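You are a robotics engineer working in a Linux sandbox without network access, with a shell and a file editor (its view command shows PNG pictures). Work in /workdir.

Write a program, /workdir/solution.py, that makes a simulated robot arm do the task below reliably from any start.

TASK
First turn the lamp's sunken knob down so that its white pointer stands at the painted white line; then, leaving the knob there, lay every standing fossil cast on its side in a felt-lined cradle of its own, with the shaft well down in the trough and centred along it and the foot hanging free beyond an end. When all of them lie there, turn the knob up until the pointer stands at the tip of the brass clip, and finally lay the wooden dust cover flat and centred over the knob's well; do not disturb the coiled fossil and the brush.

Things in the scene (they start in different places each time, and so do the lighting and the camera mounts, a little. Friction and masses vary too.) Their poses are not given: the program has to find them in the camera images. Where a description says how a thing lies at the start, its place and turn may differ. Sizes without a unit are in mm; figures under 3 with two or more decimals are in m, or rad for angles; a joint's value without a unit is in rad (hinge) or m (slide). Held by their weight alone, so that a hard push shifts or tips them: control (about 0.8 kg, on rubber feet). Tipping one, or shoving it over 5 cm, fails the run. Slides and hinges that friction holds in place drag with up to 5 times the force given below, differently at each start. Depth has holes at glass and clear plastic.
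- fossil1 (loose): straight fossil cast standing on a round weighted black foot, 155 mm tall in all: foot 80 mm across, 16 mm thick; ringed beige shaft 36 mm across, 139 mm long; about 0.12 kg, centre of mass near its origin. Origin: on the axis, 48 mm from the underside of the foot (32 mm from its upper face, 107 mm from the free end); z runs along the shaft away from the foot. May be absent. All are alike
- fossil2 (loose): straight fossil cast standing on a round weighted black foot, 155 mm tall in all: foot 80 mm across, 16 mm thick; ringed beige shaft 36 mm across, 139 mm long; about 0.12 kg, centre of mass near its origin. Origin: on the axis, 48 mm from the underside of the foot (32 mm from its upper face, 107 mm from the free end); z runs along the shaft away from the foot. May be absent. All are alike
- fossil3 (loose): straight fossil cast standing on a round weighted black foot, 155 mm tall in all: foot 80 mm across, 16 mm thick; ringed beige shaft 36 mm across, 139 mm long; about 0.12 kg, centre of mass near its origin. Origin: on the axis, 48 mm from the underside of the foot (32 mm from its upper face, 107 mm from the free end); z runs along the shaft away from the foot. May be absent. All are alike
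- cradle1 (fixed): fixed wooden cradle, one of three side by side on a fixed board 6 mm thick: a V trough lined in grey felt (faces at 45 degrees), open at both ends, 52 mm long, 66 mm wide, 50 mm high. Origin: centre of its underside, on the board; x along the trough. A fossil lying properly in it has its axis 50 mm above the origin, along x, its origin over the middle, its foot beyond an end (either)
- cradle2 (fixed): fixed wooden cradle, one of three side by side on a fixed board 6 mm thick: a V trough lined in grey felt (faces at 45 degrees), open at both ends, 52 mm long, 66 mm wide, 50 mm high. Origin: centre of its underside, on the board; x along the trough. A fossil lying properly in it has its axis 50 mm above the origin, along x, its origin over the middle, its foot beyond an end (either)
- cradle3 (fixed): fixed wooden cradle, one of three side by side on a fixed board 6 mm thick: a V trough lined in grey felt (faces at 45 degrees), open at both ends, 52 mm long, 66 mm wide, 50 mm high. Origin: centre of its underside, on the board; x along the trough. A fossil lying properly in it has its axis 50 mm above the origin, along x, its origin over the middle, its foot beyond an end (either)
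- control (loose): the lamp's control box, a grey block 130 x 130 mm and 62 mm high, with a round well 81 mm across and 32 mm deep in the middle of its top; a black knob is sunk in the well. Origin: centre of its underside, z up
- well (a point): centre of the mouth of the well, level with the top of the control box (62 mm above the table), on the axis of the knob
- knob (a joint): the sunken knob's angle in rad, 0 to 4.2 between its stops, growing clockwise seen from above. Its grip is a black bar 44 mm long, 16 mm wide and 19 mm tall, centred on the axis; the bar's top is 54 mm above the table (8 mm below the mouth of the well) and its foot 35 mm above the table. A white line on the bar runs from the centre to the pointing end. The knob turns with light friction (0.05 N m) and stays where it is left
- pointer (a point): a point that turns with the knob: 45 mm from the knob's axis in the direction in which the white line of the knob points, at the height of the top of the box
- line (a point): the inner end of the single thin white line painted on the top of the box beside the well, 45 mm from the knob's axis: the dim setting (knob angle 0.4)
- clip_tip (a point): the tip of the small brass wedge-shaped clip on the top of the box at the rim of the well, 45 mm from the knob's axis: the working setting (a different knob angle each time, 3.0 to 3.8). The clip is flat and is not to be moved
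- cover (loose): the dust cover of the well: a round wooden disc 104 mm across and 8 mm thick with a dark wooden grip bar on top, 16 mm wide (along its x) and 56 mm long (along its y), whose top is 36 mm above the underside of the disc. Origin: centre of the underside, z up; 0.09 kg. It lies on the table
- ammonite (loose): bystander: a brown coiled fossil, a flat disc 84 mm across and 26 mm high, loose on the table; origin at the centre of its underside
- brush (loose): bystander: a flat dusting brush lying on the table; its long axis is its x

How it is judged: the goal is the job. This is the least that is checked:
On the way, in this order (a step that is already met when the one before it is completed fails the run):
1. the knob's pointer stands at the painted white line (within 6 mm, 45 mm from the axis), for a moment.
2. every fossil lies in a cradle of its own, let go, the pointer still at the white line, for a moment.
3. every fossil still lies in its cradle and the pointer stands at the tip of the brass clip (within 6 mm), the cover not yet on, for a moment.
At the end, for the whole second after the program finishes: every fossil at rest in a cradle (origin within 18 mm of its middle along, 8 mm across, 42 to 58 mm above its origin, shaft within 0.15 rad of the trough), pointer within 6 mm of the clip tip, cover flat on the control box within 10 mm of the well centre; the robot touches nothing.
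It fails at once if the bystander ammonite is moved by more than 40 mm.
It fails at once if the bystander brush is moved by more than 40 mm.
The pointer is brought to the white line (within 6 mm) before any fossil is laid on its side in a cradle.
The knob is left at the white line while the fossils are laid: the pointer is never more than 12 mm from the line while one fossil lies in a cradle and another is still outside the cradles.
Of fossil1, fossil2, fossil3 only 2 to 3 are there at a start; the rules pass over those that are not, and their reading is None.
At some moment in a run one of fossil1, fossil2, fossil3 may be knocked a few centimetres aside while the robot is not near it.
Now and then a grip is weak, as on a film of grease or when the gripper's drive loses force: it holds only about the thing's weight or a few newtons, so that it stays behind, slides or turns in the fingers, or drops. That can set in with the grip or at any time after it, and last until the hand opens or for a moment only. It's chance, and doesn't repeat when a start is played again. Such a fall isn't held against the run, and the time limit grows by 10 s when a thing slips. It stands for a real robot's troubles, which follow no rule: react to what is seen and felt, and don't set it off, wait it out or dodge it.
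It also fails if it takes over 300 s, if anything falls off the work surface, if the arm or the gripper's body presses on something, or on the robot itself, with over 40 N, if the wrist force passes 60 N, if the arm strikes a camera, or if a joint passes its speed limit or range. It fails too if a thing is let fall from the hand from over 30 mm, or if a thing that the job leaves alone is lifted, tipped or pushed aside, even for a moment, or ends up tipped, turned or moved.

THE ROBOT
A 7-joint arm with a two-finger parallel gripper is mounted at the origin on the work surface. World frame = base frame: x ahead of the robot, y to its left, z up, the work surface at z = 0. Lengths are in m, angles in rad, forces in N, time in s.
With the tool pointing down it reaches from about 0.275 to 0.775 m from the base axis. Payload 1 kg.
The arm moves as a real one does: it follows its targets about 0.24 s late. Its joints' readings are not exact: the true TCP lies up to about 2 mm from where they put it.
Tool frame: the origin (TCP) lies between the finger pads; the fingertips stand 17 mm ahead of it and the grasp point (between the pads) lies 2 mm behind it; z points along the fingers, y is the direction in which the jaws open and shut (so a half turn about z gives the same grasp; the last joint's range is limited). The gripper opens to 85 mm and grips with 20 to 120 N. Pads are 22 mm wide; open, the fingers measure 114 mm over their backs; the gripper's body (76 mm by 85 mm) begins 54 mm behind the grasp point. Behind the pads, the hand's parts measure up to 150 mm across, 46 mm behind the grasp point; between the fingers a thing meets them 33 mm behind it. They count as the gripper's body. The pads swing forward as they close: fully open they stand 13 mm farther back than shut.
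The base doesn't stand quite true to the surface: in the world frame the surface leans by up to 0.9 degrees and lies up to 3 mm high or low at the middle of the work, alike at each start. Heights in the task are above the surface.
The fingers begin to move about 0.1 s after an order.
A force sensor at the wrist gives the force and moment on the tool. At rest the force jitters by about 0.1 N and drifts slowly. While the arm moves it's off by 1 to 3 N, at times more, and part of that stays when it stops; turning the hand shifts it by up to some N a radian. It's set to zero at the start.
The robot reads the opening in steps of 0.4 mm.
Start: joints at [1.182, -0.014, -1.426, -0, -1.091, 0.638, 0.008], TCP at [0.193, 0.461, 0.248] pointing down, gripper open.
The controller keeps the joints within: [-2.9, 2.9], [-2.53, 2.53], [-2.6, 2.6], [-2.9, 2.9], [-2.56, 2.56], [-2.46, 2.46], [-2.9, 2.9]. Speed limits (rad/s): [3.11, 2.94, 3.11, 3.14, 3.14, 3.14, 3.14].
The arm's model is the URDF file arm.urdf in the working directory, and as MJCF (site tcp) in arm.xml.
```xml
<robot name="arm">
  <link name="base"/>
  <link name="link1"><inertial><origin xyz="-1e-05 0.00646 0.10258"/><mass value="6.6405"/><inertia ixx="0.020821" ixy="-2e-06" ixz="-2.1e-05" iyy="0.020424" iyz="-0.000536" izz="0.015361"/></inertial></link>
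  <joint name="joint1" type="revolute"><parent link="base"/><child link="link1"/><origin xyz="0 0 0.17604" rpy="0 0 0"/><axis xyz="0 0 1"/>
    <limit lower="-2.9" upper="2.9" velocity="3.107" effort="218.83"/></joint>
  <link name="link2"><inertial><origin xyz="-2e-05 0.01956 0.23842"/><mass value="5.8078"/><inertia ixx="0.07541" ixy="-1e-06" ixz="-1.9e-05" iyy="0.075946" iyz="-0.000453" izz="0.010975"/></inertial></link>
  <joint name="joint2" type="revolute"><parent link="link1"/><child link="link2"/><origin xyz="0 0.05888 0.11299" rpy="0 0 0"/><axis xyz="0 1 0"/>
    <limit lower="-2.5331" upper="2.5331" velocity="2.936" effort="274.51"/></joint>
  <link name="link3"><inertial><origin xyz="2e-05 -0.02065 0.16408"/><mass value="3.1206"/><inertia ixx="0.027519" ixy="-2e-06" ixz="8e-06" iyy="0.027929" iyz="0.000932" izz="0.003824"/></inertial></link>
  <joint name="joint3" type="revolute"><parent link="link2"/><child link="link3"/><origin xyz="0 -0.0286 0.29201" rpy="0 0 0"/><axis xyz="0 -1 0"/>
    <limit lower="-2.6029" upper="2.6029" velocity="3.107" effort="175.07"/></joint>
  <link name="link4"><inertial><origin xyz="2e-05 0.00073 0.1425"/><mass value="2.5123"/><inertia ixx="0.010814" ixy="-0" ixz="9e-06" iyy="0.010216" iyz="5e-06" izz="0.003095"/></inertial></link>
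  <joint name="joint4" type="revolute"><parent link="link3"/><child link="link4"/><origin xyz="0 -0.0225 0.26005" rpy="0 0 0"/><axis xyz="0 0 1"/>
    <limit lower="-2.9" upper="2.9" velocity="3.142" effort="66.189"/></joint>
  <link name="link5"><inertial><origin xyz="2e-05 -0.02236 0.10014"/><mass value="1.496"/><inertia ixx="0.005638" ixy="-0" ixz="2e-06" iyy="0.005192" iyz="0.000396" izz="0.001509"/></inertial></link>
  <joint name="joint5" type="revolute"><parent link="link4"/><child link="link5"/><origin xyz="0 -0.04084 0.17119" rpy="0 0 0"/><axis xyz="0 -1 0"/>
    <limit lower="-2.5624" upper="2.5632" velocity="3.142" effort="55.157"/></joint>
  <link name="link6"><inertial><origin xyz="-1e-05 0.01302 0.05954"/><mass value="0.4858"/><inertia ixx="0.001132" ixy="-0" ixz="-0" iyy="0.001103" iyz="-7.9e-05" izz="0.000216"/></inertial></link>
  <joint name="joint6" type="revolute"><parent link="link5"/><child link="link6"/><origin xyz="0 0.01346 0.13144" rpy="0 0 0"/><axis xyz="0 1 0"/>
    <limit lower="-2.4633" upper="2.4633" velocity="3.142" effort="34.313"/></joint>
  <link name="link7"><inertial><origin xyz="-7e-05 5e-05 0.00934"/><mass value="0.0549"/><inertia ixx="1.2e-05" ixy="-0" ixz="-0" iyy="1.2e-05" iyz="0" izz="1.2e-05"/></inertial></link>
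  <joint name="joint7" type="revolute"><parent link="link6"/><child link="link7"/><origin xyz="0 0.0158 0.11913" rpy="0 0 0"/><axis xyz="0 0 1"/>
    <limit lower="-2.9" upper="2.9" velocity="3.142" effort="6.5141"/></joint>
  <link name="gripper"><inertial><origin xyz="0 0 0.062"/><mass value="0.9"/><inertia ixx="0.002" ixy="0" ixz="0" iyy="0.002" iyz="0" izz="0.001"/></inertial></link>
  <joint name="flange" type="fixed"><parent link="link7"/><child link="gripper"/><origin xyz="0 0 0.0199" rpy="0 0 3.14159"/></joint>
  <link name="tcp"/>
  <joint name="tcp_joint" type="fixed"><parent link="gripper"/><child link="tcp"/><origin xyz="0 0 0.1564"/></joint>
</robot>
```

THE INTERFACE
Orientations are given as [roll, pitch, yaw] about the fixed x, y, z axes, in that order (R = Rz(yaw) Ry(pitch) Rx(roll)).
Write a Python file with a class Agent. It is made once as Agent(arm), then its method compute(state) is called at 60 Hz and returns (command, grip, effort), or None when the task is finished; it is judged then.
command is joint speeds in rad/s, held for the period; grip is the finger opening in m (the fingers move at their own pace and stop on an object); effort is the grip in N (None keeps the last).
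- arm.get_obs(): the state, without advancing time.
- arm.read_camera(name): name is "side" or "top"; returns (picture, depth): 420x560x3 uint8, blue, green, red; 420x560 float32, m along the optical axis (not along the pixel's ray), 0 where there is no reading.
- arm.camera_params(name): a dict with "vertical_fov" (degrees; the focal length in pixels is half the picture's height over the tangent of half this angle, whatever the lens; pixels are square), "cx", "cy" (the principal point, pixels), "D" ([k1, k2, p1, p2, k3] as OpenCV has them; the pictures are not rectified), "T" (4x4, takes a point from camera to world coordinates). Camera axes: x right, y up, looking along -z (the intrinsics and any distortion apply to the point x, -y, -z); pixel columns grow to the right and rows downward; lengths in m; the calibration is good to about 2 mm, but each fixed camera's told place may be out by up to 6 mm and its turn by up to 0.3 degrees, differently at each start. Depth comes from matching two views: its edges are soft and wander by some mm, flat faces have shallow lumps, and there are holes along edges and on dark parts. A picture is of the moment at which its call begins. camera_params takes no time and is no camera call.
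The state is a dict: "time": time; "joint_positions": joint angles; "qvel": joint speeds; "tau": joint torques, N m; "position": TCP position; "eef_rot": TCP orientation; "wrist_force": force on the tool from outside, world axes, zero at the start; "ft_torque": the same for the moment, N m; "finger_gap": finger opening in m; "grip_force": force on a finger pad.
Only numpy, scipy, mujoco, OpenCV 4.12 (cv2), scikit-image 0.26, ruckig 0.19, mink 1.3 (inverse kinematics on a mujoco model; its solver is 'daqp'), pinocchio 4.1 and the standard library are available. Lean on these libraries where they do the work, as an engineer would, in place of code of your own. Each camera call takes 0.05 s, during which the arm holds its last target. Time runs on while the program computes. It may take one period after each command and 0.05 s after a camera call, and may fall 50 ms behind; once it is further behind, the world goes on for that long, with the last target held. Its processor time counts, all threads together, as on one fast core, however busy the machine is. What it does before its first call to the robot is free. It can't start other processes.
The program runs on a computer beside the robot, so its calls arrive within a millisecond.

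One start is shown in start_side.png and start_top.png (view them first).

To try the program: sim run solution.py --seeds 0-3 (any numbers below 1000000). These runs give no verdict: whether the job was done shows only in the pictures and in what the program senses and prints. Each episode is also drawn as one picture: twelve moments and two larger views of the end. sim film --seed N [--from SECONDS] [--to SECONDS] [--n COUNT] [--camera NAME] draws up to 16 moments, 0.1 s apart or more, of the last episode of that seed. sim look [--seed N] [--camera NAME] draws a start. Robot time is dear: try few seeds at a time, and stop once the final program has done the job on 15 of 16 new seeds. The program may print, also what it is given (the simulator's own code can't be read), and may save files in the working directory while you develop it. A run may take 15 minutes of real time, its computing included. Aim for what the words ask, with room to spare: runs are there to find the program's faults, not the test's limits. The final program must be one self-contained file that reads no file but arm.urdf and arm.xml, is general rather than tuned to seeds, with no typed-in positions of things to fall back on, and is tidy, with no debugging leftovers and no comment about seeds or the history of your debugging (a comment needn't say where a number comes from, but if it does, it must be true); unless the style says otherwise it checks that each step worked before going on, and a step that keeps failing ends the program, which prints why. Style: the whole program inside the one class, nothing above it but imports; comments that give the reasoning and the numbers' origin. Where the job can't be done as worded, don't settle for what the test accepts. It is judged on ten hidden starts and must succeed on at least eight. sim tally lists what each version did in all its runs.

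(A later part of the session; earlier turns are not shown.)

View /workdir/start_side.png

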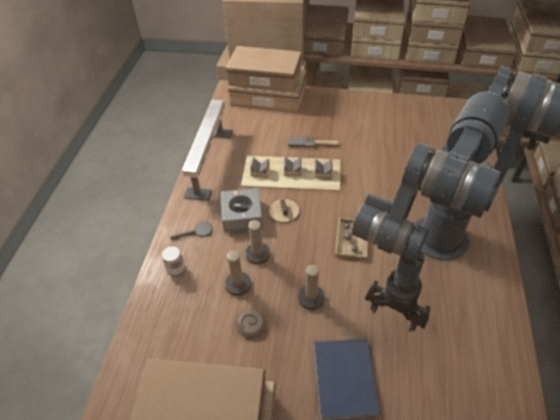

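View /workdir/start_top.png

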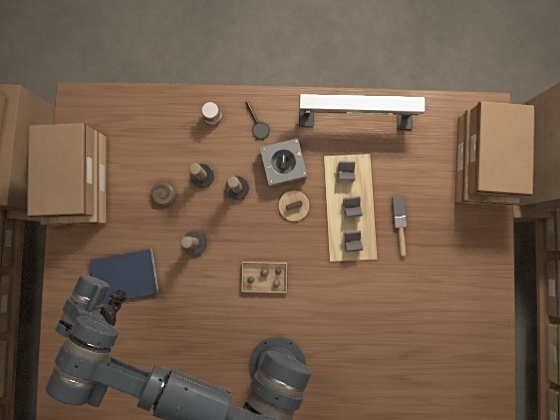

        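bearing = np.arctan2(cover.origin[1], cover.origin[0])
        yaw = cover.yaw + np.pi * np.round((bearing - cover.yaw) / np.pi)
        grip = np.array([*cover.origin + reach * self.UP, yaw, 0.0])
        self.gap = 0.040
        yield from self.travel(grip + [0, 0, 0.045, 0, 0])
        yield from self.settle()
        gripped = yield from self.move(grip, speed=0.03, guard=6.0)
        if not (gripped and (yield from self.close(self.BAR_WIDTH, 40.0))):
            self.say("missed the cover's bar")
            yield from self.let_go(0.040)
            return
        goal = np.array([*self.well.centre, self.BOX_TOP + reach, yaw, 0.0])
        disc = [("cylinder", [self.COVER_R, self.COVER_DISC / 2, 0],
                 [0, 0, reach - self.COVER_DISC / 2], np.eye(3))]
        carry = self.route(self.q, goal + [0, 0, 0.025, 0, 0],
                           self.world(self.BAR_WIDTH, disc, skip=cover), lowest=goal[2] + 0.025)
        if carry is None:
            yield from self.let_go(0.040)
            raise self.Failure("no clear way to carry the cover to the well")
        yield from self.follow_all(carry, holding=self.BAR_WIDTH)
        yield from self.settle()
        if self.holds(self.BAR_WIDTH):
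            # Even if it lands early it rests on something, and the next look judges it.
            yield from self.lower(goal, 0.004)
            yield from self.let_go(0.040)
        else:
            self.say("the cover has slipped out of the hand")

    def observe(self, covered=False):
        """Moves the arm out of view and finds everything that can move."""
        for lookout in self.lookouts + self.lookouts[:1]:
            yield from self.travel(lookout)
            yield from self.settle()
            self.views = self.look(3)
            if not covered:
                self.well = self.fit_well(self.views[0], self.well.centre)
            self.cover = self.find_cover(self.views[0])
            self.fossils = self.find_fossils(self.views, self.fossils)
            if len(self.fossils) == self.fossil_count:
                return
        raise self.Failure("cannot see all the fossils")

    # ------------------------------------------------------------------ planning

    def cradle_of(self, fossil):
        """The cradle in which the fossil lies, by two thirds of the task's tolerances."""
        for cradle in self.cradles:
            frame = self.about_z(cradle.yaw)
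            offset = (fossil.origin - [*cradle.centre, self.CRADLE_TOP]) @ frame
            if (np.all(np.abs(offset) < [0.012, 0.0055, 0.0055])
                    and abs(fossil.axis @ frame[:, 0]) > np.cos(0.1)):
                return cradle
        return None

    def cradle_goals(self):
        """Resting places (origin, axis, slack) in the cradles that hold no fossil."""
        goals = []
        taken = [self.cradle_of(f) for f in self.fossils]
        for cradle, side in itertools.product(self.cradles, (1, -1)):
            axis = side * self.about_z(cradle.yaw)[:, 0]
            # Dead centre leaves the foot only 6 mm from the cradle's end; this makes it 8.5.
            origin = np.array([*cradle.centre, self.CRADLE_TOP]) - 0.0025 * axis
            # The shaft must leave the hand (75 mm in radius) room at the knob and the cover.
            shaft = origin[:2] + np.outer(np.linspace(0, self.SHAFT_END, 5), axis[:2])
            later = [self.well.centre] + ([self.cover.origin[:2]] if self.cover else [])
            room = min(np.linalg.norm(shaft - p, axis=1).min() for p in later)
            if room > 0.08 and not any(cradle is c for c in taken):
                goals.append((origin, axis, 0.004))
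        return goals

    def table_goals(self):
        """Resting places on bare table nearby: standing, or lying on foot rim and free end."""
        x, y = self.free_spot(self.pose_of(self.q)[:2])
        goals = [(np.array([x, y, -self.FOOT_UNDER]), self.UP, 0.02)]
        dip = np.arctan2(self.FOOT_R - self.SHAFT_R, self.SHAFT_END - self.FOOT_OVER)
        height = self.SHAFT_R + self.SHAFT_END * np.sin(dip)
        for yaw in np.arange(8) * np.pi / 4:
            axis = self.about_z(yaw) @ [np.cos(dip), 0, -np.sin(dip)]
            goals.append((np.array([x, y, height]) - 0.03 * axis * [1, 1, 0], axis, 0.02))
        return goals

    def headings(self, origin, axis):
        """Hand yaws whose jaws close square to a shaft, each with the shaft's elevation."""
        bearing = np.arctan2(origin[1], origin[0])
        if axis[2] > 0.99:
            return [(bearing + turn, np.pi / 2) for turn in np.radians(np.arange(-135, 136, 22.5))]
        yaws = np.arctan2(axis[1], axis[0]) + np.pi * np.arange(-2, 3)
        return [(yaw, np.arctan2(axis[2], axis @ self.about_z(yaw)[:, 0]))
                for yaw in yaws if abs(yaw - bearing) < 3.0]

    def hand_pose(self, origin, yaw, elevation, hold):
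        """Where the hand is when a fossil held in this way has this origin and direction."""
        pose = np.array([0, 0, 0, yaw, self.wrap(elevation - hold.angle)])
        pose[:3] = origin - self.rotation(pose) @ hold.origin
        return pose

    @staticmethod
    def hold_axis(angle):
        """A held shaft lies in the tool's xz plane, at an angle from x towards the wrist."""
        return np.array([np.cos(angle), 0.0, -np.sin(angle)])

    def strain(self, pose, world, margin):
        """Cost of a pose: an awkward posture or little room. Infinite if it is impossible."""
        if abs(pose[4]) > np.radians(80):
            return np.inf
        q = self.POSTURE.copy()
        q[0] = np.arctan2(pose[1], pose[0])
        q[6] = np.clip(q[0] - pose[3], -2.7, 2.7)
        q = self.solve(pose, q, 25)
        room = -1 if q is None else self.clearance(world, q)
        if room < margin:
            return np.inf
        bend = ((q - self.POSTURE) ** 2) @ [0, 0.5, 1, 0.5, 0.5, 0.5, 0.1]
        return bend + pose[4] ** 2 + 0.02 / room

    def put_options(self, hold, goals, skip=None):
        """Possible hand poses for putting a held fossil on one of the goals, best first."""
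        gap = 0.056
        hand = self.world(gap, skip=skip)
        load = self.world(gap, self.fossil_shapes(hold.origin, self.hold_axis(hold.angle)), skip)
        options = []
        for origin, axis, slack in goals:
            for yaw, elevation in self.headings(origin, axis):
                pose = self.hand_pose(origin, yaw, elevation, hold)
                cost = self.strain(pose, hand, 0.005)
                # The load is tried 12 mm up, since at the goal it touches by design.
                if cost < np.inf and self.strain(pose + [0, 0, 0.012, 0, 0], load, 0.004) < np.inf:
                    options.append(Record(cost=cost + 3 * (axis[2] < 0), pose=pose, slack=slack,
                                          gap=gap, load=load))
        return sorted(options, key=lambda option: option.cost)

    def plan_put(self, q, hold, goals):
        options = self.put_options(hold, goals)
        yaw = self.pose_of(q)[3]
        options.sort(key=lambda option: option.cost + 0.3 * abs(option.pose[3] - yaw))
        return next((option for option in options[:8] if self.plan_carry(q, option)), None)

    def plan_carry(self, q, put):
        """Adds the way from q to a put option; tells whether there is one."""
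        # At 0.21 a fossil that swings foot down (0.14 from the fingers) still clears the box.
        above = np.array([*put.pose[:2], max(0.19, put.pose[2] + 0.05), *put.pose[3:]])
        put.carry = self.route(q, above, put.load, lowest=0.21)
        if put.carry is None:
            return False
        descent = self.line(put.carry[-1][-1], put.pose + [0, 0, 0.012, 0, 0])
        return (descent is not None and self.clearance(put.load, descent) > 0.003
                and self.line(descent[-1], self.backed_off(put.pose)) is not None)

    def plan_pick(self, fossil):
        """The best grip on a fossil for which the whole way to a cradle is clear."""
        worlds = {gap: self.world(gap) for gap in (0.075, 0.052)}
        goals, pairs = self.cradle_goals(), []
        for (angle, depth), side in itertools.product(self.GRIPS, (1, -1)):
            hold = Record(angle=np.pi / 2 + side * angle)
            # The shaft crosses the pads at the TCP, 2 mm ahead of their middle.
            hold.origin = -(self.SHAFT_END - depth) * self.hold_axis(hold.angle)
            picks = []
            for yaw, elevation in self.headings(fossil.origin, fossil.axis):
                pose = self.hand_pose(fossil.origin, yaw, elevation, hold)
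                for penalty, (gap, world) in enumerate(worlds.items()):
                    cost = self.strain(pose, world, 0.003) + penalty
                    if cost < np.inf:
                        picks.append(Record(cost=cost, pose=pose, gap=gap, hold=hold, fossil=fossil))
                        break
            if picks:
                pairs += itertools.product(picks, self.put_options(hold, goals, fossil))
        pairs.sort(key=lambda p: p[0].cost + p[1].cost + 0.3 * abs(p[0].pose[3] - p[1].pose[3]))
        for pick, put in pairs[:40]:
            pick.reach = self.route(self.q, self.backed_off(pick.pose), worlds[pick.gap])
            approach = pick.reach and self.line(pick.reach[-1][-1], pick.pose)
            if (approach is not None and self.clearance(worlds[pick.gap], approach) > 0.003
                    and self.plan_carry(approach[-1], put)):
                pick.put = put
                return pick
        return None

    def backed_off(self, pose):
        """The pose from which the fingers go straight in to the given one."""
        return pose - np.array([*0.065 * self.rotation(pose)[:, 2], 0, 0])

    def route(self, q, goal, world, lowest=TRAVEL_HEIGHT):
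        """Up, across and down, at the lowest height with 15 mm to spare; None if there is none."""
        start = self.pose_of(q)
        # Rising from or sinking to a tight place may be as tight as that place.
        for height in max(lowest, start[2], goal[2]) + np.array([0, 0.03, 0.07, 0.12]):
            legs, at = [], q
            for pose, across in (([*start[:2], height, *start[3:]], False),
                                 ([*goal[:2], height, *goal[3:]], True), (goal, False)):
                leg = self.line(at, np.array(pose), around_base=across)
                if leg is None:
                    break
                need = 0.015 if across else min(0.004, self.clearance(world, at) - 0.002)
                if self.clearance(world, leg) < need:
                    break
                legs.append(leg)
                at = leg[-1]
            else:
                return legs
        return None

    def line(self, q, goal, around_base=False):
        """Joint waypoints along a straight line, or an arc about the base; None if out of reach."""
        start = self.pose_of(q)
        steps = np.abs(goal - start) / [0.015, 0.015, 0.015, 0.08, 0.06]
        poses = np.linspace(start, goal, int(steps.max()) + 3)
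        if around_base:
            ends = np.array([complex(*start[:2]), complex(*goal[:2])])
            arc = (np.linspace(*np.abs(ends), len(poses))
                   * np.exp(1j * np.linspace(*np.angle(ends), len(poses))))
            poses[:, 0], poses[:, 1] = arc.real, arc.imag
        path = [q]
        for pose in poses[1:]:
            # Only long moves relax the posture; short ones near things leave it as it is.
            q = self.solve(pose, q, 4, relax=around_base)
            if q is None or np.abs(q - path[-1]).max() > 0.35:
                return None
            path.append(q)
        return np.array(path)

    def free_spot(self, near):
        """A patch of bare table in easy reach, close to the given point."""
        things = [self.raised] + [[f.origin[:2] + t * f.axis[:2]] for f in self.fossils
                                  for t in (self.FOOT_UNDER, 0.0, self.SHAFT_END)]
        if self.cover:
            things.append([self.cover.origin[:2]])
        spots = np.array([[r * np.cos(a), r * np.sin(a)] for r in np.arange(0.38, 0.66, 0.02)
                          for a in np.arange(-0.9, 0.91, 0.04)])
        room = cKDTree(np.concatenate(things)).query(spots)[0]
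        return spots[np.argmax(np.minimum(room, 0.13) - 0.06 * np.linalg.norm(spots - near, axis=1))]

    # ------------------------------------------------------------------ arm and collision models

    def mount(self, base):
        """Places the arm's base in the table frame and sets up inverse kinematics for it."""
        self.base = base
        if not hasattr(self, "shoulder"):
            self.shoulder = self.spec.body("link1").pos.copy()
        link = self.spec.body("link1")
        link.pos = base[:3, :3] @ self.shoulder + base[:3, 3]
        link.quat = Rotation.from_matrix(base[:3, :3]).as_quat(scalar_first=True)
        model = self.spec.copy().compile()
        self.kinematics = mink.Configuration(model)
        self.hand_task = mink.FrameTask("tcp", "site", position_cost=1.0, orientation_cost=0.3)
        weights = 0.003 * np.array([0.1, 1, 1, 0.6, 1, 1, 0.05])
        self.posture_task = mink.PostureTask(model, weights, gain=0.1)
        self.posture_task.set_target(self.POSTURE)
        self.damping_task = mink.DampingTask(model, weights)

    def solve(self, pose, q, iterations, relax=True):
        """Inverse kinematics from q; None if the pose is missed or a joint is near its limit."""
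        self.kinematics.update(q)
        self.hand_task.set_target(mink.SE3.from_rotation_and_translation(
            mink.SO3.from_matrix(self.rotation(pose)), pose[:3]))
        tasks = [self.hand_task, self.posture_task if relax else self.damping_task]
        for _ in range(iterations):
            step = mink.solve_ik(self.kinematics, tasks, 1.0, "daqp", 1e-7, limits=[])
            self.kinematics.integrate_inplace(step * 0.3 / max(0.3, np.abs(step).max()), 1.0)
        q = self.kinematics.q.copy()
        missed = np.abs(self.hand_task.compute_error(self.kinematics)).max() > 5e-4
        # Past -0.35 the elbow is nearly straight and small moves need fast joints.
        return None if missed or q[2] > -0.35 or np.any(np.abs(q) > self.JOINT_LIMIT) else q

    def frame_of(self, q):
        self.kinematics.update(q)
        data = self.kinematics.data
        return data.site_xpos[0].copy(), data.site_xmat[0].reshape(3, 3).copy()

    def pose_of(self, q):
        position, axes = self.frame_of(q)
        # The first and last joints tell which whole turn the yaw is in.
        rough = q[0] - q[6]
        yaw = rough + self.wrap(np.arctan2(axes[0, 1], -axes[1, 1]) - rough)
        return np.array([*position, yaw, np.arctan2(axes[2, 0], -axes[2, 2])])

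    @staticmethod
    def rotation(pose):
        return Rotation.from_euler("ZXY", [pose[3], np.pi, pose[4]]).as_matrix()

    @staticmethod
    def about_z(angle):
        c, s = np.cos(angle), np.sin(angle)
        return np.array([[c, -s, 0], [s, c, 0], [0, 0, 1]])

    @staticmethod
    def wrap(angle):
        return (angle + np.pi) % (2 * np.pi) - np.pi

    @staticmethod
    def frame_along(axis):
        """Some rotation whose third column is the axis."""
        across = np.cross([0, 1, 0] if abs(axis[1]) < 0.9 else [1, 0, 0], axis)
        across /= np.linalg.norm(across)
        return np.column_stack([across, np.cross(axis, across), axis])

    def hand_shapes(self, gap):
        """The two pads, the linkages behind them, the palm and the body, in the tool frame."""
        # The pads stand 13 mm back when fully open; a cubic is close to their swing's arc.
        back = 0.013 * (gap / 0.085) ** 3
        boxes = [([0.011, 0.00725, 0.019], [0, side * (gap / 2 + 0.00725), -0.002 - back])
                 for side in (1, -1)]
        boxes += [([0.0195, 0.0165, 0.02], [0, side * (gap / 2 + 0.0165), -0.043 - back])
                  for side in (1, -1)]
        boxes.append(([0.0195, 0.066, 0.03], [0, 0, -0.065]))
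        return ([("box", half, centre, np.eye(3)) for half, centre in boxes]
                + [("cylinder", [0.043, 0.06, 0], [0, 0, -0.116], np.eye(3))])

    def fossil_shapes(self, origin, axis):
        return [("cylinder", [radius, (high - low) / 2, 0], origin + axis * (high + low) / 2,
                 self.frame_along(axis))
                for radius, low, high in ((self.FOOT_R, self.FOOT_UNDER, self.FOOT_OVER),
                                          (self.SHAFT_R, self.FOOT_OVER, self.SHAFT_END))]

    def scene_shapes(self, skip):
        shapes = [("plane", [2, 2, 1], [0, 0, 0], np.eye(3))] + self.clutter
        shapes.append(("box", [self.BOX_HALF, self.BOX_HALF, self.BOX_TOP / 2],
                       [*self.well.centre, self.BOX_TOP / 2], self.about_z(self.box_yaw)))
        for cradle in self.cradles:
            # Each face of the V is a slab at 45 degrees, a shaft's radius from the axis.
            frame = self.about_z(cradle.yaw)
            top = np.array([*cradle.centre, self.CRADLE_TOP])
            for side in (1, -1):
                face = frame @ Rotation.from_euler("x", side * np.pi / 4).as_matrix()
                shapes.append(("box", [self.CRADLE_HALF[0], 0.02, 0.005],
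                               top - (self.SHAFT_R + 0.005) * face[:, 2], face))
            shapes.append(("box", [*self.CRADLE_HALF, 0.015], [*cradle.centre, 0.015], frame))
        if self.cover and self.cover is not skip:
            origin, frame = self.cover.origin, self.about_z(self.cover.yaw)
            shapes.append(("cylinder", [self.COVER_R, self.COVER_DISC / 2, 0],
                           origin + self.UP * self.COVER_DISC / 2, frame))
            shapes.append(("box", [*self.COVER_BAR_HALF, self.COVER_TOP / 2],
                           origin + self.UP * self.COVER_TOP / 2, frame))
        for fossil in self.fossils:
            if fossil is not skip:
                shapes += self.fossil_shapes(fossil.origin, fossil.axis)
        return shapes

    def world(self, gap, load=(), skip=None):
        """A collision model of the scene and the arm, with load held and skip left out."""
        spec = self.spec.copy()

        def add(body, moving, **geometry):
            spec.body(body).add_geom(contype=moving, conaffinity=not moving, margin=0.02, **geometry)

        def add_shapes(body, moving, shapes, offset):
            for kind, size, centre, axes in shapes:
                add(body, moving, type=getattr(mujoco.mjtGeom, "mjGEOM_" + kind.upper()), size=size,
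                    pos=np.add(centre, offset),
                    quat=Rotation.from_matrix(axes).as_quat(scalar_first=True))

        # The model has no link shapes: these capsules are generous guesses from the pictures.
        # The lower arm counts as an obstacle, which keeps the wrist and hand off it.
        for body, radius, ends in (("link1", 0.10, [0, 0, -0.17, 0, 0, 0.12]),
                                   ("link2", 0.10, [0, 0, 0, 0, 0, 0.29]),
                                   ("link3", 0.09, [0, -0.02, 0, 0, -0.02, 0.2]),
                                   ("link4", 0.07, [0, 0, 0, 0, 0, 0.17]),
                                   ("link5", 0.06, [0, -0.04, 0, 0, 0.07, 0]),
                                   ("link5", 0.05, [0, -0.03, 0, 0, -0.03, 0.13]),
                                   ("link6", 0.055, [0, -0.04, 0, 0, 0.04, 0]),
                                   ("link6", 0.047, [0, 0.016, 0, 0, 0.016, 0.12])):
            add(body, body > "link2", type=mujoco.mjtGeom.mjGEOM_CAPSULE, size=[radius, 0, 0],
                fromto=ends)
        add_shapes("gripper", True, self.hand_shapes(gap) + list(load), spec.site("tcp").pos)
        if self.well:
            add_shapes("world", False, self.scene_shapes(skip), np.zeros(3))
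        model = spec.compile()
        return Record(model=model, data=mujoco.MjData(model))

    @staticmethod
    def clearance(world, path):
        """The least distance to an obstacle over the joint positions, up to 20 mm."""
        least = 0.02
        for q in np.atleast_2d(path):
            world.data.qpos[:] = q
            mujoco.mj_kinematics(world.model, world.data)
            mujoco.mj_collision(world.model, world.data)
            least = np.min(world.data.contact.dist, initial=least)
        return least

    # ------------------------------------------------------------------ motion

    def wait(self, seconds):
        for _ in range(round(seconds / self.DT)):
            yield np.zeros(7)

    def settle(self):
        """Waits for the arm, which runs 0.24 s late, and plans on from where it really is."""
        yield from self.wait(0.35)
        for _ in range(30):
            if np.abs(self.state["qvel"]).max() < 0.008:
                break
            yield from self.wait(2 * self.DT)
        yield from self.wait(0.1)
        self.q = np.array(self.state["joint_positions"])

    def step_to(self, q):
        speeds = np.clip((q - self.q) / self.DT, -1.3 * self.JOINT_SPEED, 1.3 * self.JOINT_SPEED)
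        self.q = self.q + speeds * self.DT
        return speeds

    def follow(self, path, speed=0.35, spin=1.3, guard=25.0):
        """Runs along joint waypoints. Stops and returns False if the force changes by guard.

        The default guard lies above what motion and turning do to the sensor's reading.
        """
        path = path + np.outer(np.linspace(1, 0, len(path)), self.q - path[0])
        poses = np.diff([self.pose_of(q) for q in path], axis=0)
        # Each stretch is measured in the seconds that its slowest limit asks for.
        seconds = np.max([np.linalg.norm(poses[:, :3], axis=1) / speed,
                          np.linalg.norm(poses[:, 3:], axis=1) / spin,
                          np.abs(np.diff(path, axis=0)).max(axis=1) / self.JOINT_SPEED], axis=0)
        knots = np.concatenate([[0], np.cumsum(seconds + 1e-6)])
        curve = PchipInterpolator(knots, path)
        request, profile = ruckig.InputParameter(1), ruckig.Trajectory(1)
        request.current_position, request.target_position = [0.0], [knots[-1]]
        request.max_velocity, request.max_acceleration, request.max_jerk = [1.0], [2.5], [15.0]
        ruckig.Ruckig(1).calculate(request, profile)
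        # A guarded move goes on feeling while the arm catches up with its target.
        times = np.arange(self.DT, profile.duration + self.DT + 0.3 * (guard < 10), self.DT)
        targets = curve([profile.at_time(min(t, profile.duration))[0][0] for t in times])
        baseline = np.mean(self.forces, axis=0)
        for target in targets:
            yield self.step_to(target)
            if np.linalg.norm(np.mean(self.forces, axis=0) - baseline) > guard:
                # The target is ahead of the arm: call it back to where the arm is.
                here = np.array(self.state["joint_positions"])
                self.contact = self.pose_of(here)
                while np.abs(self.q - here).max() > 1e-9:
                    yield self.step_to(here)
                return False
        return True

    def follow_all(self, legs, holding=None):
        """Runs along a route; with something held, only for as long as it is held."""
        for leg in legs:
            if holding and not self.holds(holding):
                return
            if not (yield from self.follow(leg, speed=0.25 if holding else 0.4)):
                raise self.Failure("the arm ran into something")

    def move(self, goal, **limits):
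        path = self.line(self.q, goal)
        if path is None:
            raise self.Failure(f"cannot reach {goal.round(3)}")
        return (yield from self.follow(path, **limits))

    def shift(self, offset, **limits):
        return (yield from self.move(self.pose_of(self.q) + [*offset, 0, 0], **limits))

    def travel(self, goal):
        if np.abs(goal - self.pose_of(self.q)).max() < 0.005:
            return
        legs = self.route(self.q, goal, self.world(self.gap))
        if legs is None:
            raise self.Failure(f"no clear way to {goal.round(3)}")
        yield from self.follow_all(legs)

    def lower(self, goal, slack):
        """Sets the load down by feel, up to slack below the goal. False if it lands early."""
        if not (yield from self.move(goal + [0, 0, 0.008 + slack, 0, 0], speed=0.07, guard=7.0)):
            return False
        yield from self.settle()
        yield from self.move(goal - [0, 0, slack, 0, 0], speed=0.008, guard=2.5)
        return True

    def holds(self, width):
        return abs(self.state["finger_gap"] - width) < 0.005

    def close(self, width, effort):
        """Shuts the fingers and tells whether they stopped on something of this width."""
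        yield from self.settle()
        self.gap, self.effort = 0.0, effort
        yield from self.wait_for_fingers()
        return self.holds(width)

    def open(self, gap):
        self.gap = gap
        yield from self.wait_for_fingers()

    def wait_for_fingers(self):
        yield from self.wait(0.25)
        for _ in range(15):
            before = self.state["finger_gap"]
            yield from self.wait(0.15)
            if abs(self.state["finger_gap"] - before) < 0.0006:
                return

    def let_go(self, gap):
        """Opens the hand and draws it straight back."""
        yield from self.wait(0.2)
        yield from self.open(gap)
        yield from self.move(self.backed_off(self.pose_of(self.q)), speed=0.1)

    # ------------------------------------------------------------------ cameras

    def open_camera(self, name):
        told = self.arm.camera_params(name)
        focal = 210 / np.tan(np.radians(told["vertical_fov"]) / 2)
        matrix = np.array([[focal, 0, told["cx"]], [0, focal, told["cy"]], [0, 0, 1]])
        pixels = np.stack(np.meshgrid(np.arange(560.0), np.arange(420.0)), axis=-1)
        flat = cv2.undistortPoints(pixels.reshape(-1, 1, 2), matrix, told["D"]).reshape(420, 560, 2)
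        # The pose is turned to OpenCV's axes: y down, looking along +z.
        return Record(name=name, matrix=matrix, lens=np.array(told["D"]),
                      rays=np.dstack([flat, np.ones((420, 560))]),
                      pose=np.array(told["T"]) @ np.diag([1.0, -1.0, -1.0, 1.0]))

    def look(self, count):
        """One view per camera, averaged over count frames, with the arm's pixels marked."""
        views = []
        for camera in self.cameras:
            pictures, depths = zip(*(self.arm.read_camera(camera.name) for _ in range(count)))
            picture = np.mean(pictures, axis=0, dtype=np.float32)
            depth = np.sum(depths, axis=0) / np.maximum(np.count_nonzero(depths, axis=0), 1)
            depth = cv2.medianBlur(depth.astype(np.float32), 3)
            # Across a depth edge the readings smear through the air between the two surfaces.
            smooth = cv2.morphologyEx(depth, cv2.MORPH_GRADIENT, np.ones((3, 3))) < 0.025
            views.append(Record(camera=camera, picture=picture, depth=depth,
                                free=~self.arm_mask(camera), solid=smooth & (depth > 0)))
        return views

    def arm_mask(self, camera):
        world = self.world(self.state["finger_gap"])
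        model, data = world.model, world.data
        data.qpos[:] = self.state["joint_positions"]
        mujoco.mj_kinematics(model, data)
        mask = np.zeros((420, 560), np.uint8)
        for geom in np.flatnonzero(model.geom_bodyid):
            corners = self.corners(model.geom_aabb[geom, 3:], data.geom_xpos[geom],
                                   data.geom_xmat[geom].reshape(3, 3))
            cv2.fillConvexPoly(mask, self.hull(camera, corners).round().astype(np.int32), 1)
        return cv2.dilate(mask, np.ones((5, 5))) > 0

    @staticmethod
    def points(view):
        pose = view.camera.pose
        return (view.camera.rays * view.depth[..., None]) @ pose[:3, :3].T + pose[:3, 3]

    @staticmethod
    def in_work_area(points):
        """Table within the arm's reach, and a little beyond for the obstacles around it."""
        x, y, z = np.moveaxis(points, -1, 0)
        return (x > 0.05) & (x < 0.95) & (np.abs(y) < 0.8) & (z > -0.03) & (z < 0.5)

    @staticmethod
    def project(camera, points):
        local = (points - camera.pose[:3, 3]) @ camera.pose[:3, :3]
        pixels = cv2.projectPoints(local.reshape(-1, 3), np.zeros(3), np.zeros(3),
                                   camera.matrix, camera.lens)[0]
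        return pixels.reshape(*points.shape[:-1], 2)

    def hull(self, camera, points):
        return cv2.convexHull(self.project(camera, points).astype(np.float32))[:, 0]

    @staticmethod
    def corners(half, centre, axes):
        return (np.array(list(itertools.product((-1, 1), repeat=3))) * half) @ axes.T + centre

    def circle(self, centre, radius, axes=np.eye(3)):
        angles = np.arange(24) * np.pi / 12
        return centre + radius * np.column_stack([np.cos(angles), np.sin(angles)]) @ axes[:, :2].T

    @staticmethod
    def sample(picture, pixels):
        return cv2.remap(picture, np.atleast_3d(pixels).astype(np.float32), None, cv2.INTER_LINEAR)

    def contrast(self, view, outline, colour=None):
        """How strongly the picture changes across a polygon of pixels, summed along it.

        With colour weights only a change towards that colour inside counts; without, any.
        The square root keeps one strong stray edge from outvoting the rest.
        """
        outline = np.asarray(outline, np.float32)
        sides = np.roll(outline, -1, axis=0) - outline
        lengths = np.linalg.norm(sides, axis=1) + 1e-9
        ends = np.cumsum(lengths)
        along = (np.arange(96) + 0.5) / 96 * ends[-1]
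        side = np.searchsorted(ends, along)
        tangent = sides[side] / lengths[side, None]
        pixels = outline[side] + tangent * (along - ends[side] + lengths[side])[:, None]
        inward = tangent[:, ::-1] * [-1, 1] * np.sign(cv2.contourArea(outline, True))
        inner, outer = self.sample(view.picture, np.array([pixels + inward, pixels - inward]))
        change = np.linalg.norm(inner - outer, axis=1) if colour is None else (inner - outer) @ colour
        return np.mean(change / np.sqrt(np.abs(change) + 10)) * ends[-1]

    @staticmethod
    def maximise(score, start, scale, search=()):
        """Best parameters near start: a grid search over offsets, then a simplex polish."""
        start, scale = np.array(start, float), np.array(scale, float)
        grid = itertools.product(*search, *[[0]] * (len(start) - len(search)))
        best = max((start + offset for offset in grid), key=score)
        simplex = np.vstack([np.zeros(len(start)), np.eye(len(start))])
        result = optimize.minimize(lambda u: -score(best + u * scale), simplex[0], method="Nelder-Mead",
                                   options=dict(initial_simplex=simplex, xatol=0.05, fatol=np.inf))
        return best + result.x * scale, -result.fun

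    def level(self, views):
        """Turns and lifts each camera so that it sees the table at z = 0; the base follows."""
        planes, middle = [], np.array([0.5, 0.0, 0.0])

        def levelling(plane):
            transform = np.eye(4)
            transform[:3, :3] = Rotation.from_rotvec([-plane[1], plane[0], 0]).as_matrix()
            transform[:3, 3] = middle - transform[:3, :3] @ (middle + plane[2] * self.UP)
            return transform

        for view in views:
            points = self.points(view)[view.solid & view.free] - middle
            points = points[np.all(np.abs(points) < [0.3, 0.55, 0.03], axis=1)]
            terms = np.column_stack([points[:, :2], np.ones(len(points))])
            flat = np.ones(len(points), bool)
            for tolerance in (0.012, 0.008, 0.005, 0.004, 0.004):
                plane = np.linalg.lstsq(terms[flat], points[flat, 2], rcond=None)[0]
                flat = np.abs(terms @ plane - points[:, 2]) < tolerance
            view.camera.pose = levelling(plane) @ view.camera.pose
            planes.append(plane)
        # The surface is within 3 mm of the base's zero, which is nearer than the cameras know it.
        self.mount(levelling(np.mean(planes, axis=0) * [1, 1, 0]))

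    def pad_corners(self):
        position, axes = self.frame_of(self.state["joint_positions"])
        return [self.corners(half, position + axes @ centre, axes)
                for _, half, centre, _ in self.hand_shapes(self.state["finger_gap"])[:2]]

    def register(self, empty, shots):
        """Slides and turns a camera along the table until it sees the pads where the arm has them."""
        camera = empty.camera
        # Taking away the empty scene leaves the hand's edges only.
        changes = [Record(picture=view.picture - empty.picture) for view, _ in shots]
        middle = np.mean([pads for _, pads in shots], axis=(0, 1, 2))

        def motion(p):
            transform = np.eye(4)
            transform[:3, :3] = self.about_z(p[2])
            transform[:3, 3] = middle - transform[:3, :3] @ middle + [p[0], p[1], 0]
            return transform

        def score(p):
            moved = Record(**{**vars(camera), "pose": motion(p) @ camera.pose})
            return sum(self.contrast(change, self.hull(moved, pad), self.GREY)
                       for change, (_, pads) in zip(changes, shots) for pad in pads)

        offsets = np.arange(-0.015, 0.016, 0.003)
        best, value = self.maximise(score, [0, 0, 0], [0.002, 0.002, 0.004], [offsets, offsets])
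        self.say(f"{camera.name} camera corrected by {(1000 * best).round(1)} mm, mm, mrad {value:.0f}")
        if np.abs(best[:2]).max() > 0.02 or value < 100:
            raise self.Failure(f"the {camera.name} camera does not see the fingers")
        camera.pose = motion(best) @ camera.pose

    # ------------------------------------------------------------------ finding things

    @staticmethod
    def blobs(points, mask, least=12):
        """Connected patches of the mask, each with its points and their bounding rectangle."""
        labels, _ = ndimage.label(mask)
        found = []
        for index, window in enumerate(ndimage.find_objects(labels), 1):
            patch = points[window][labels[window] == index]
            if len(patch) >= least:
                centre, size, degrees = cv2.minAreaRect(patch[:, :2].astype(np.float32))
                found.append(Record(points=patch, centre=np.array(centre), size=np.array(size),
                                    yaw=np.radians(degrees), top=np.percentile(patch[:, 2], 95)))
        return found

    def survey(self, views):
        """Finds everything in the first views, and maps what is not to move.

        Depth says what is where; its edges wander, so colour edges then fix each pose.
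        """
        self.views, top = views, views[0]
        points = self.points(top)
        height = points[..., 2]
        seen = top.free & (top.depth > 0) & self.in_work_area(points)

        def misfit(blob, size, tall):
            return np.abs(np.sort(blob.size) - size).sum() + 3 * abs(blob.top - tall)

        def best(cut, size, tall):
            found = [b for b in self.blobs(points, seen & (height > cut))
                     if misfit(b, size, tall) < 0.07 and np.hypot(*b.centre) < 0.85]
            return sorted(found, key=lambda b: misfit(b, size, tall))

        boxes = best(0.042, 2 * self.BOX_HALF, self.BOX_TOP)
        cradles = best(0.026, 2 * np.array(self.CRADLE_HALF), self.CRADLE_TOP - 0.005)[:3]
        tips = best(0.125, 2 * self.SHAFT_R, self.SHAFT_END - self.FOOT_UNDER)
        self.cover = self.find_cover(top)
        if not boxes or len(cradles) < 3 or not 2 <= len(tips) <= 3 or self.cover is None:
            raise self.Failure(f"found {len(boxes)} boxes, {len(cradles)} cradles, {len(tips)} "
                               f"fossils and {'a' if self.cover else 'no'} cover")
        self.well, self.box_yaw = self.fit_well(top, boxes[0].centre), boxes[0].yaw
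        # The cradles stand side by side, so the troughs run roughly square to their row.
        centres = np.array([b.centre for b in cradles])
        across = np.linalg.svd(centres - centres.mean(axis=0))[2][1]
        self.cradles = [self.fit_cradle(top, c, np.arctan2(across[1], across[0])) for c in centres]
        self.fossils = [self.fit_standing(views, b.centre) for b in tips]
        self.fossil_count = len(self.fossils)

        fixed = seen & top.solid & (height > 0.010)
        for centre, radius in ([(f.origin, self.FOOT_R) for f in self.fossils]
                               + [(self.cover.origin, self.COVER_R)]):
            fixed &= np.linalg.norm(points[..., :2] - centre[:2], axis=-1) > radius + 0.01
        self.raised = points[fixed][:, :2]
        # Heights of the fixed things in 5 mm cells, widened by 10 mm for the wandering edges.
        relief = np.zeros((200, 330))
        np.maximum.at(relief, self.cells(points[fixed]), height[fixed])
        self.relief = ndimage.maximum_filter(relief, 5)
        for centre, radius in ([(c.centre, 0.055) for c in self.cradles] + [(self.well.centre, 0.1)]):
            fixed &= np.linalg.norm(points[..., :2] - centre, axis=-1) > radius
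        self.clutter = [("box", [*b.size / 2 + 0.004, b.top / 2 + 0.002], [*b.centre, b.top / 2],
                         self.about_z(b.yaw)) for b in self.blobs(points, fixed)]

    @staticmethod
    def cells(points):
        return tuple(((points[:, :2] + [0, 0.8]) / 0.005).astype(int).T)

    def fit_well(self, view, centre):
        def score(p):
            rim = self.circle(np.array([*p, self.BOX_TOP]), self.WELL_R)
            return self.contrast(view, self.project(view.camera, rim), self.DARK)

        offsets = np.arange(-0.015, 0.016, 0.003)
        return Record(centre=self.maximise(score, centre, [0.002, 0.002], [offsets, offsets])[0])

    def fit_cradle(self, view, centre, yaw):
        # The felt's outline: two top edges joined by the V at each end.
        (length, width), top = self.CRADLE_HALF, self.CRADLE_TOP
        bottom = top - np.sqrt(2) * self.SHAFT_R
        end = np.array([[length, -width + 0.002, top], [length, 0, bottom], [length, width - 0.002, top]])
        felt = np.vstack([end, end * [-1, -1, 1]])

        def score(p):
            outline = felt @ self.about_z(p[2]).T + [p[0], p[1], 0]
            return self.contrast(view, self.project(view.camera, outline), self.GREY)

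        offsets = np.arange(-0.008, 0.009, 0.004)
        best, _ = self.maximise(score, [*centre, yaw], [0.002, 0.002, 0.05],
                                [offsets, offsets, [-0.15, 0, 0.15]])
        return Record(centre=best[:2], yaw=best[2])

    def find_cover(self, view):
        """The cover is the narrow dark ridge with a round edge about it; None if there is none."""
        points = self.points(view)
        seen = view.free & view.solid & self.in_work_area(points)
        height = np.where(seen, points[..., 2], 0).astype(np.float32)
        ridge = cv2.morphologyEx(height, cv2.MORPH_TOPHAT, np.ones((11, 11))) > 0.012
        best, least = None, 350
        for blob in self.blobs(points, ridge & seen, 30):
            if not (0.035 < blob.size.max() < 0.075 and blob.size.min() < 0.035):
                continue
            # The disc's height, from a ring between the bar's ends and the rim.
            ring = np.abs(np.linalg.norm(points[seen][:, :2] - blob.centre, axis=1) - 0.04) < 0.005
            if not ring.any():
                continue
            base = np.median(height[seen][ring]) - self.COVER_DISC
            base = next((z for z in (0.0, self.BOX_TOP) if abs(base - z) < 0.007), base)
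            if abs(blob.top - base - self.COVER_TOP) > 0.014:
                continue

            def score(p):
                centre = np.array([p[0], p[1], base])
                rim = self.circle(centre + self.COVER_DISC * self.UP, self.COVER_R)
                bar = self.corners([*self.COVER_BAR_HALF, 0], centre + self.COVER_TOP * self.UP,
                                   self.about_z(p[2]))
                return (self.contrast(view, self.project(view.camera, rim))
                        + self.contrast(view, self.hull(view.camera, bar), self.DARK))

            offsets = np.arange(-0.008, 0.009, 0.004)
            yaw = blob.yaw + np.pi / 2 * (blob.size[1] > blob.size[0])
            p, value = self.maximise(score, [*blob.centre, yaw], [0.002, 0.002, 0.08],
                                     [offsets, offsets, [-0.25, 0, 0.25]])
            if value > least:
                best, least = Record(origin=np.array([p[0], p[1], base]), yaw=p[2], value=value), value
        return best

    def read_dial(self, view):
        """Knob angles of the pointer, the line and the clip, and the pointer's heading."""
        headings = np.radians(np.arange(0, 360, 0.5))
        rays = np.column_stack([np.cos(headings), np.sin(headings), 0 * headings])

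        def spokes(inner, outer, height):
            ring = np.linspace(inner, outer, 12)[:, None, None] * rays + [*self.well.centre, height]
            return self.sample(view.picture, self.project(view.camera, ring))

        def peak(profile, allowed, width):
            """Centroid of the highest peak's upper half."""
            profile = ndimage.gaussian_filter1d(profile - np.median(profile), 3, mode="wrap")
            at = np.argmax(np.where(allowed, profile, -np.inf))
            offset = self.wrap(headings - headings[at])
            weight = np.maximum(profile - profile[at] / 2, 0) * (np.abs(offset) < width)
            if profile[at] < 3:
                raise self.Failure("cannot make out the marks on the control box")
            return headings[at] + weight @ offset / weight.sum()

        # White stands out in blue, and brass in red minus blue. The marks lie outside 45 mm.
        lid = spokes(0.047, 0.058, self.BOX_TOP).mean(axis=0)
        warmth = -lid @ self.GREY
        blue = lid[:, 0] - ndimage.median_filter(lid[:, 0], 81, mode="wrap")
        brass = headings[np.argmax(warmth)]
        line = peak(blue, np.abs(self.wrap(headings - brass - 3.0)) < 0.6, 0.15)

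        def knob_angle(heading):
            middle = self.KNOB_RANGE / 2
            return middle + self.wrap(self.KNOB_DIM + line - heading - middle)

        clip = peak(warmth, np.abs(knob_angle(headings) - 3.4) < 0.6, 0.3)
        # A glint on the bar is short; the pointer is bright along its whole length.
        bar = spokes(0.008, 0.019, self.KNOB_TOP).mean(axis=2)
        pointer = peak(np.sqrt(bar).mean(axis=0) ** 2, True, 0.5)
        return Record(heading=pointer, pointer=knob_angle(pointer), line=self.KNOB_DIM,
                      clip=knob_angle(clip))

    def fossil_contrast(self, views, origin, axis):
        axes, total = self.frame_along(axis), 0.0
        foot = np.vstack([self.circle(origin + t * axis, self.FOOT_R, axes)
                          for t in (self.FOOT_UNDER, self.FOOT_OVER)])
        shaft = np.vstack([self.circle(origin + t * axis, self.SHAFT_R, axes)
                           for t in (self.FOOT_OVER, self.SHAFT_END)])
        for view in views:
            total += self.contrast(view, self.hull(view.camera, foot), (self.GREY + self.DARK) / 2)
            total += self.contrast(view, self.hull(view.camera, shaft))
        return total

    def fit_standing(self, views, centre):
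        offsets = np.arange(-0.008, 0.009, 0.004)
        best, _ = self.maximise(
            lambda p: self.fossil_contrast(views[:1], np.array([*p, -self.FOOT_UNDER]), self.UP),
            centre, [0.002, 0.002], [offsets, offsets])
        return Record(origin=np.array([*best, -self.FOOT_UNDER]), axis=self.UP)

    def fossil_distance(self, points, origins, axes):
        """Signed distances of points (columns) from fossils' surfaces (rows)."""
        origins, axes = np.atleast_2d(origins, axes)
        along = axes @ points.T - np.sum(origins * axes, axis=1)[:, None]
        squared = np.sum(points ** 2, axis=1) - 2 * origins @ points.T + np.sum(origins ** 2, axis=1)[:, None]
        out = np.sqrt(np.maximum(squared - along ** 2, 0))
        return np.minimum(
            np.maximum(out - self.FOOT_R, np.maximum(self.FOOT_UNDER - along, along - self.FOOT_OVER)),
            np.maximum(out - self.SHAFT_R, np.maximum(self.FOOT_UNDER - along, along - self.SHAFT_END)))

    def find_fossils(self, views, expected):
        """Fits fossils, in any pose, to the depth points that rise above the fixed things."""
        clouds, cores = [], []
        for view in views:
            points = self.points(view)
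            keep = view.free & view.solid & self.in_work_area(points)
            keep[keep] = points[keep][:, 2] > self.relief[self.cells(points[keep])] + 0.010
            keep &= np.hypot(points[..., 0], points[..., 1]) < 0.9
            if self.cover:
                offset = points - self.cover.origin
                keep &= ((np.hypot(offset[..., 0], offset[..., 1]) > self.COVER_R + 0.005)
                         | (offset[..., 2] > self.COVER_TOP + 0.006))
            cloud = points[ndimage.binary_opening(keep, np.ones((2, 2)))][::2]
            rays = cloud - view.camera.pose[:3, 3]
            clouds.append(cloud)
            # A point on the shaft is about 14 mm short of its axis along the line of sight.
            cores.append(cloud + 0.014 * rays / np.linalg.norm(rays, axis=1, keepdims=True))
        cloud, cores = np.concatenate(clouds), np.concatenate(cores)
        found = []
        while len(found) < self.fossil_count and len(cloud) >= 50:
            fossil = self.fit_fossil(cloud, cores, expected)
            distance = self.fossil_distance(cloud, fossil.origin, fossil.axis)[0]
            if np.count_nonzero(np.abs(distance) < 0.006) < 50:
                break
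            found.append(self.sharpen(views, fossil))
            cloud, cores = cloud[distance > 0.014], cores[distance > 0.014]
        return found

    def fit_fossil(self, cloud, cores, expected):
        """The pose that explains most points: RANSAC on pairs of axis points, then least squares."""
        first, second = cores[self.random.integers(len(cores), size=(2, 1500))]
        span = np.linalg.norm(second - first, axis=1)
        pairs = np.flatnonzero((span > 0.04) & (span < 0.13))[:150]
        axes = np.repeat((second - first)[pairs] / span[pairs, None], 4, axis=0)
        origins = (np.repeat(second[pairs], 4, axis=0)
                   - axes * np.tile([0.1, 0.08, 0.06, 0.04], len(pairs))[:, None])
        origins = np.vstack([origins] + [f.origin for f in expected])
        axes = np.vstack([axes] + [f.axis for f in expected])
        if not len(axes):
            return Record(origin=cloud.mean(axis=0), axis=self.UP)

        def support(origins, axes, points):
            return np.exp(-(self.fossil_distance(points, origins, axes) / 0.007) ** 2).sum(axis=1)

        fits = []
        for i in np.argsort(-support(origins, axes, cloud[::2]))[:2]:
            # The shaft's points fit either way round, so both are tried.
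            for origin, axis in ((origins[i], axes[i]), (origins[i] + 0.059 * axes[i], -axes[i])):
                near = cloud[self.fossil_distance(cloud, origin, axis)[0] < 0.035]
                p = optimize.least_squares(
                    lambda p: self.fossil_distance(near, *self.nudged(origin, axis, p))[0], np.zeros(5),
                    loss="cauchy", f_scale=0.004, x_scale=[1, 1, 1, 15, 15], max_nfev=15).x
                fits.append(self.nudged(origin, axis, p))
        origin, axis = max(fits, key=lambda fit: support(*fit, cloud)[0])
        return Record(origin=origin, axis=axis)

    def nudged(self, origin, axis, p):
        axis = self.frame_along(axis) @ [p[3], p[4], 1]
        return origin + p[:3], axis / np.linalg.norm(axis)

    def sharpen(self, views, fossil):
        """Moves a pose from depth, good to a few mm, onto the colour edges."""
        if fossil.axis[2] > 0.97 and abs(fossil.origin[2] + self.FOOT_UNDER) < 0.01:
            return self.fit_standing(views, fossil.origin[:2])
        spread = np.array([0.004, 0.004, 0.003, 0.05, 0.05])
        best, _ = self.maximise(
            lambda p: (self.fossil_contrast(views, *self.nudged(fossil.origin, fossil.axis, p))
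                       - 20 * np.sum((p / spread) ** 2)), np.zeros(5), spread / 2)
        origin, axis = self.nudged(fossil.origin, fossil.axis, best)
        return Record(origin=origin, axis=axis)

    def has_moved(self, fossil):
        """Whether a fossil now shows near, but not at, its old place. The arm may hide it."""
        seen = self.find_fossils(self.look(2), self.fossils)

        def apart(a, b):
            return np.linalg.norm(a.origin - b.origin) + 0.05 * np.linalg.norm(a.axis - b.axis)

        if any(apart(s, fossil) < 0.008 for s in seen):
            return False
        return any(all(apart(s, f) >= 0.008 for f in self.fossils) for s in seen)

    def see_hold(self, hold):
        """How the fossil sits in the fingers: the given hold itself if the cameras agree with it."""
        position, axes = self.frame_of(self.q)
        expected = Record(origin=position + axes @ hold.origin, axis=axes @ self.hold_axis(hold.angle))
        for fossil in self.find_fossils(self.look(2), self.fossils + [expected]):
            if self.fossil_distance(position[None], fossil.origin, fossil.axis)[0, 0] < 0.012:
                origin, axis = (fossil.origin - position) @ axes, fossil.axis @ axes
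                turned = self.wrap(np.arctan2(-axis[2], axis[0]) - hold.angle)
                slid = (origin - hold.origin) @ self.hold_axis(hold.angle)
                self.say(f"hold: turned {turned:.3f} slid {slid:.4f} {(origin - hold.origin).round(4)}")
                if abs(turned) < 0.1 and abs(slid) < 0.005:
                    return hold
                return Record(origin=origin * [1, 0, 1], angle=hold.angle + turned)
        self.say("the held fossil is hidden from the cameras")
        return hold
E
cat > off.py <<'E'
import sys,time,pickle,numpy as np,cv2
from solution import *
class Fake:
    def __init__(s,d): s.d=d; s.i=0
    def camera_params(s,n): return s.d[n+'_p']
    def read_camera(s,n): s.i+=1; return s.d[n][s.i%len(s.d[n])]
def start(d):
    A=Agent(Fake(d)); A.state=d['obs']; A.q=np.array(d['obs']['joint_positions']); v=A.look(4); A.level(v); A.survey(v); return A,v
def draw(A,v,z=4,sl=(110,70,450,330)):
    im=cv2.resize(np.clip(v.picture*1.15,0,255).astype(np.uint8),None,fx=z,fy=z,interpolation=cv2.INTER_CUBIC)
    def poly(p,c=(0,255,0)): cv2.polylines(im,[((p+.5)*z*16-8).astype(np.int32)],True,c,1,cv2.LINE_AA,4)
    c=v.camera
    poly(A.project(c,A.circle(np.r_[A.well.centre,.062],.0405)))
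    for cr in A.cradles: poly(A.hull(c,A.corners([.026,.033,0],np.r_[cr.centre,.056],A.about_z(cr.yaw))))
    for f in A.fossils:
        ax=A.frame_along(f.axis)
        for r,ts in ((.04,(-.048,-.032)),(.018,(-.032,.107))): poly(A.hull(c,np.vstack([A.circle(f.origin+t*f.axis,r,ax) for t in ts])))
    if A.cover:
        poly(A.project(c,A.circle(A.cover.origin+[0,0,.008],.052))); poly(A.hull(c,A.corners([.028,.008,0],A.cover.origin+[0,0,.036],A.about_z(A.cover.yaw))))
    for k,h,ce,ax in A.clutter: poly(A.hull(c,A.corners(h,ce,ax)),(255,0,0))
    im[cv2.resize((~v.free).astype(np.uint8),None,fx=z,fy=z)>0,2]=200
    return im[sl[1]*z:sl[3]*z,sl[0]*z:sl[2]*z]
if __name__=='__main__':
  T=[]
  for i in range(16):
    d=pickle.load(open(f'data/cap{i}.pkl','rb')); t=time.process_time()
    try: A,v=start(d)
    except Agent.Failure as e: print(i,e); continue
    t1=time.process_time(); di=A.read_dial(v[0]); F=A.find_fossils(v,[]); t2=time.process_time()
    print(i,'t %.2f %.2f'%(t1-t,t2-t1),'ptr %.3f clip %.3f line-box %.3f'%(di.pointer,di.clip,(di.heading+di.pointer-.4-A.box_yaw+.7)%(np.pi/2)-.7),'cover %.0f'%A.cover.value,len(A.fossils),[round(1000*min(np.linalg.norm(f.origin-g.origin) for g in A.fossils),1) for f in F],A.free_spot(np.array([.5,.1])).round(2),len(A.clutter))
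    T.append(draw(A,v[0],z=3))
  for k in range(len(T)//4): cv2.imwrite(f'o{k}.png',np.vstack([np.hstack(T[k*4:k*4+2]),np.hstack(T[k*4+2:k*4+4])]))
E
OMP_NUM_THREADS=1 OPENBLAS_NUM_THREADS=1 python3 off.py
```

```text
0 t 0.41 0.31 ptr 2.510 clip 3.728 line-box 0.142 cover 1182 3 [np.float64(360.0), np.float64(14.6), np.float64(12.5)] [0.56 0.22] 21
1 t 0.50 0.26 ptr 2.218 clip 3.370 line-box 0.152 cover 1259 2 [np.float64(368.4), np.float64(18.4)] [ 0.46 -0.01] 23
2 t 0.47 0.30 ptr 2.353 clip 3.685 line-box 0.128 cover 1309 3 [np.float64(286.3), np.float64(10.3), np.float64(0.0)] [0.26 0.28] 22
3 t 0.50 0.25 ptr 2.156 clip 3.102 line-box 0.129 cover 1362 2 [np.float64(346.4), np.float64(14.5)] [0.5 0.2] 18
4 t 0.38 0.19 ptr 2.353 clip 3.391 line-box 0.099 cover 1213 2 [np.float64(349.8), np.float64(0.2)] [ 0.25 -0.29] 18
5 t 0.39 0.18 ptr 2.450 clip 3.572 line-box 0.145 cover 1557 2 [np.float64(12.8), np.float64(0.1)] [0.39 0.2 ] 19
6 t 0.43 0.19 ptr 1.911 clip 3.675 line-box 0.160 cover 1507 2 [np.float64(0.1), np.float64(290.9)] [0.49 0.17] 23
7 t 0.38 0.23 ptr 2.344 clip 3.667 line-box 0.071 cover 1446 3 [np.float64(350.7), np.float64(0.2), np.float64(0.1)] [0.57 0.2 ] 18
8 t 0.43 0.31 ptr 2.000 clip 3.160 line-box 0.095 cover 1265 3 [np.float64(357.6), np.float64(0.1), np.float64(43.5)] [ 0.46 -0.06] 18
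9 t 0.43 0.25 ptr 2.534 clip 3.299 line-box 0.187 cover 1280 2 [np.float64(13.5), np.float64(13.4)] [0.53 0.24] 24
10 t 0.50 0.29 ptr 2.148 clip 3.056 line-box 0.164 cover 1145 3 [np.float64(294.5), np.float64(0.2), np.float64(15.0)] [ 0.46 -0.01] 19
11 t 0.44 0.24 ptr 1.963 clip 3.707 line-box 0.091 cover 1509 2 [np.float64(304.8), np.float64(17.7)] [0.38 0.23] 21
12 t 0.46 0.25 ptr 2.508 clip 3.079 line-box 0.115 cover 1195 3 [np.float64(0.0), np.float64(315.5), np.float64(0.1)] [0.46 0.05] 20
13 t 0.52 0.28 ptr 2.098 clip 3.287 line-box 0.165 cover 1124 3 [np.float64(10.2), np.float64(312.6), np.float64(0.1)] [0.43 0.11] 18
14 t 0.42 0.21 ptr 2.021 clip 3.038 line-box 0.169 cover 1092 2 [np.float64(258.3), np.float64(0.1)] [0.45 0.16] 20
15 t 0.32 0.29 ptr 2.460 clip 3.591 line-box 0.158 cover 1200 3 [np.float64(14.7), np.float64(12.9), np.float64(0.1)] [0.46 0.05] 18
```

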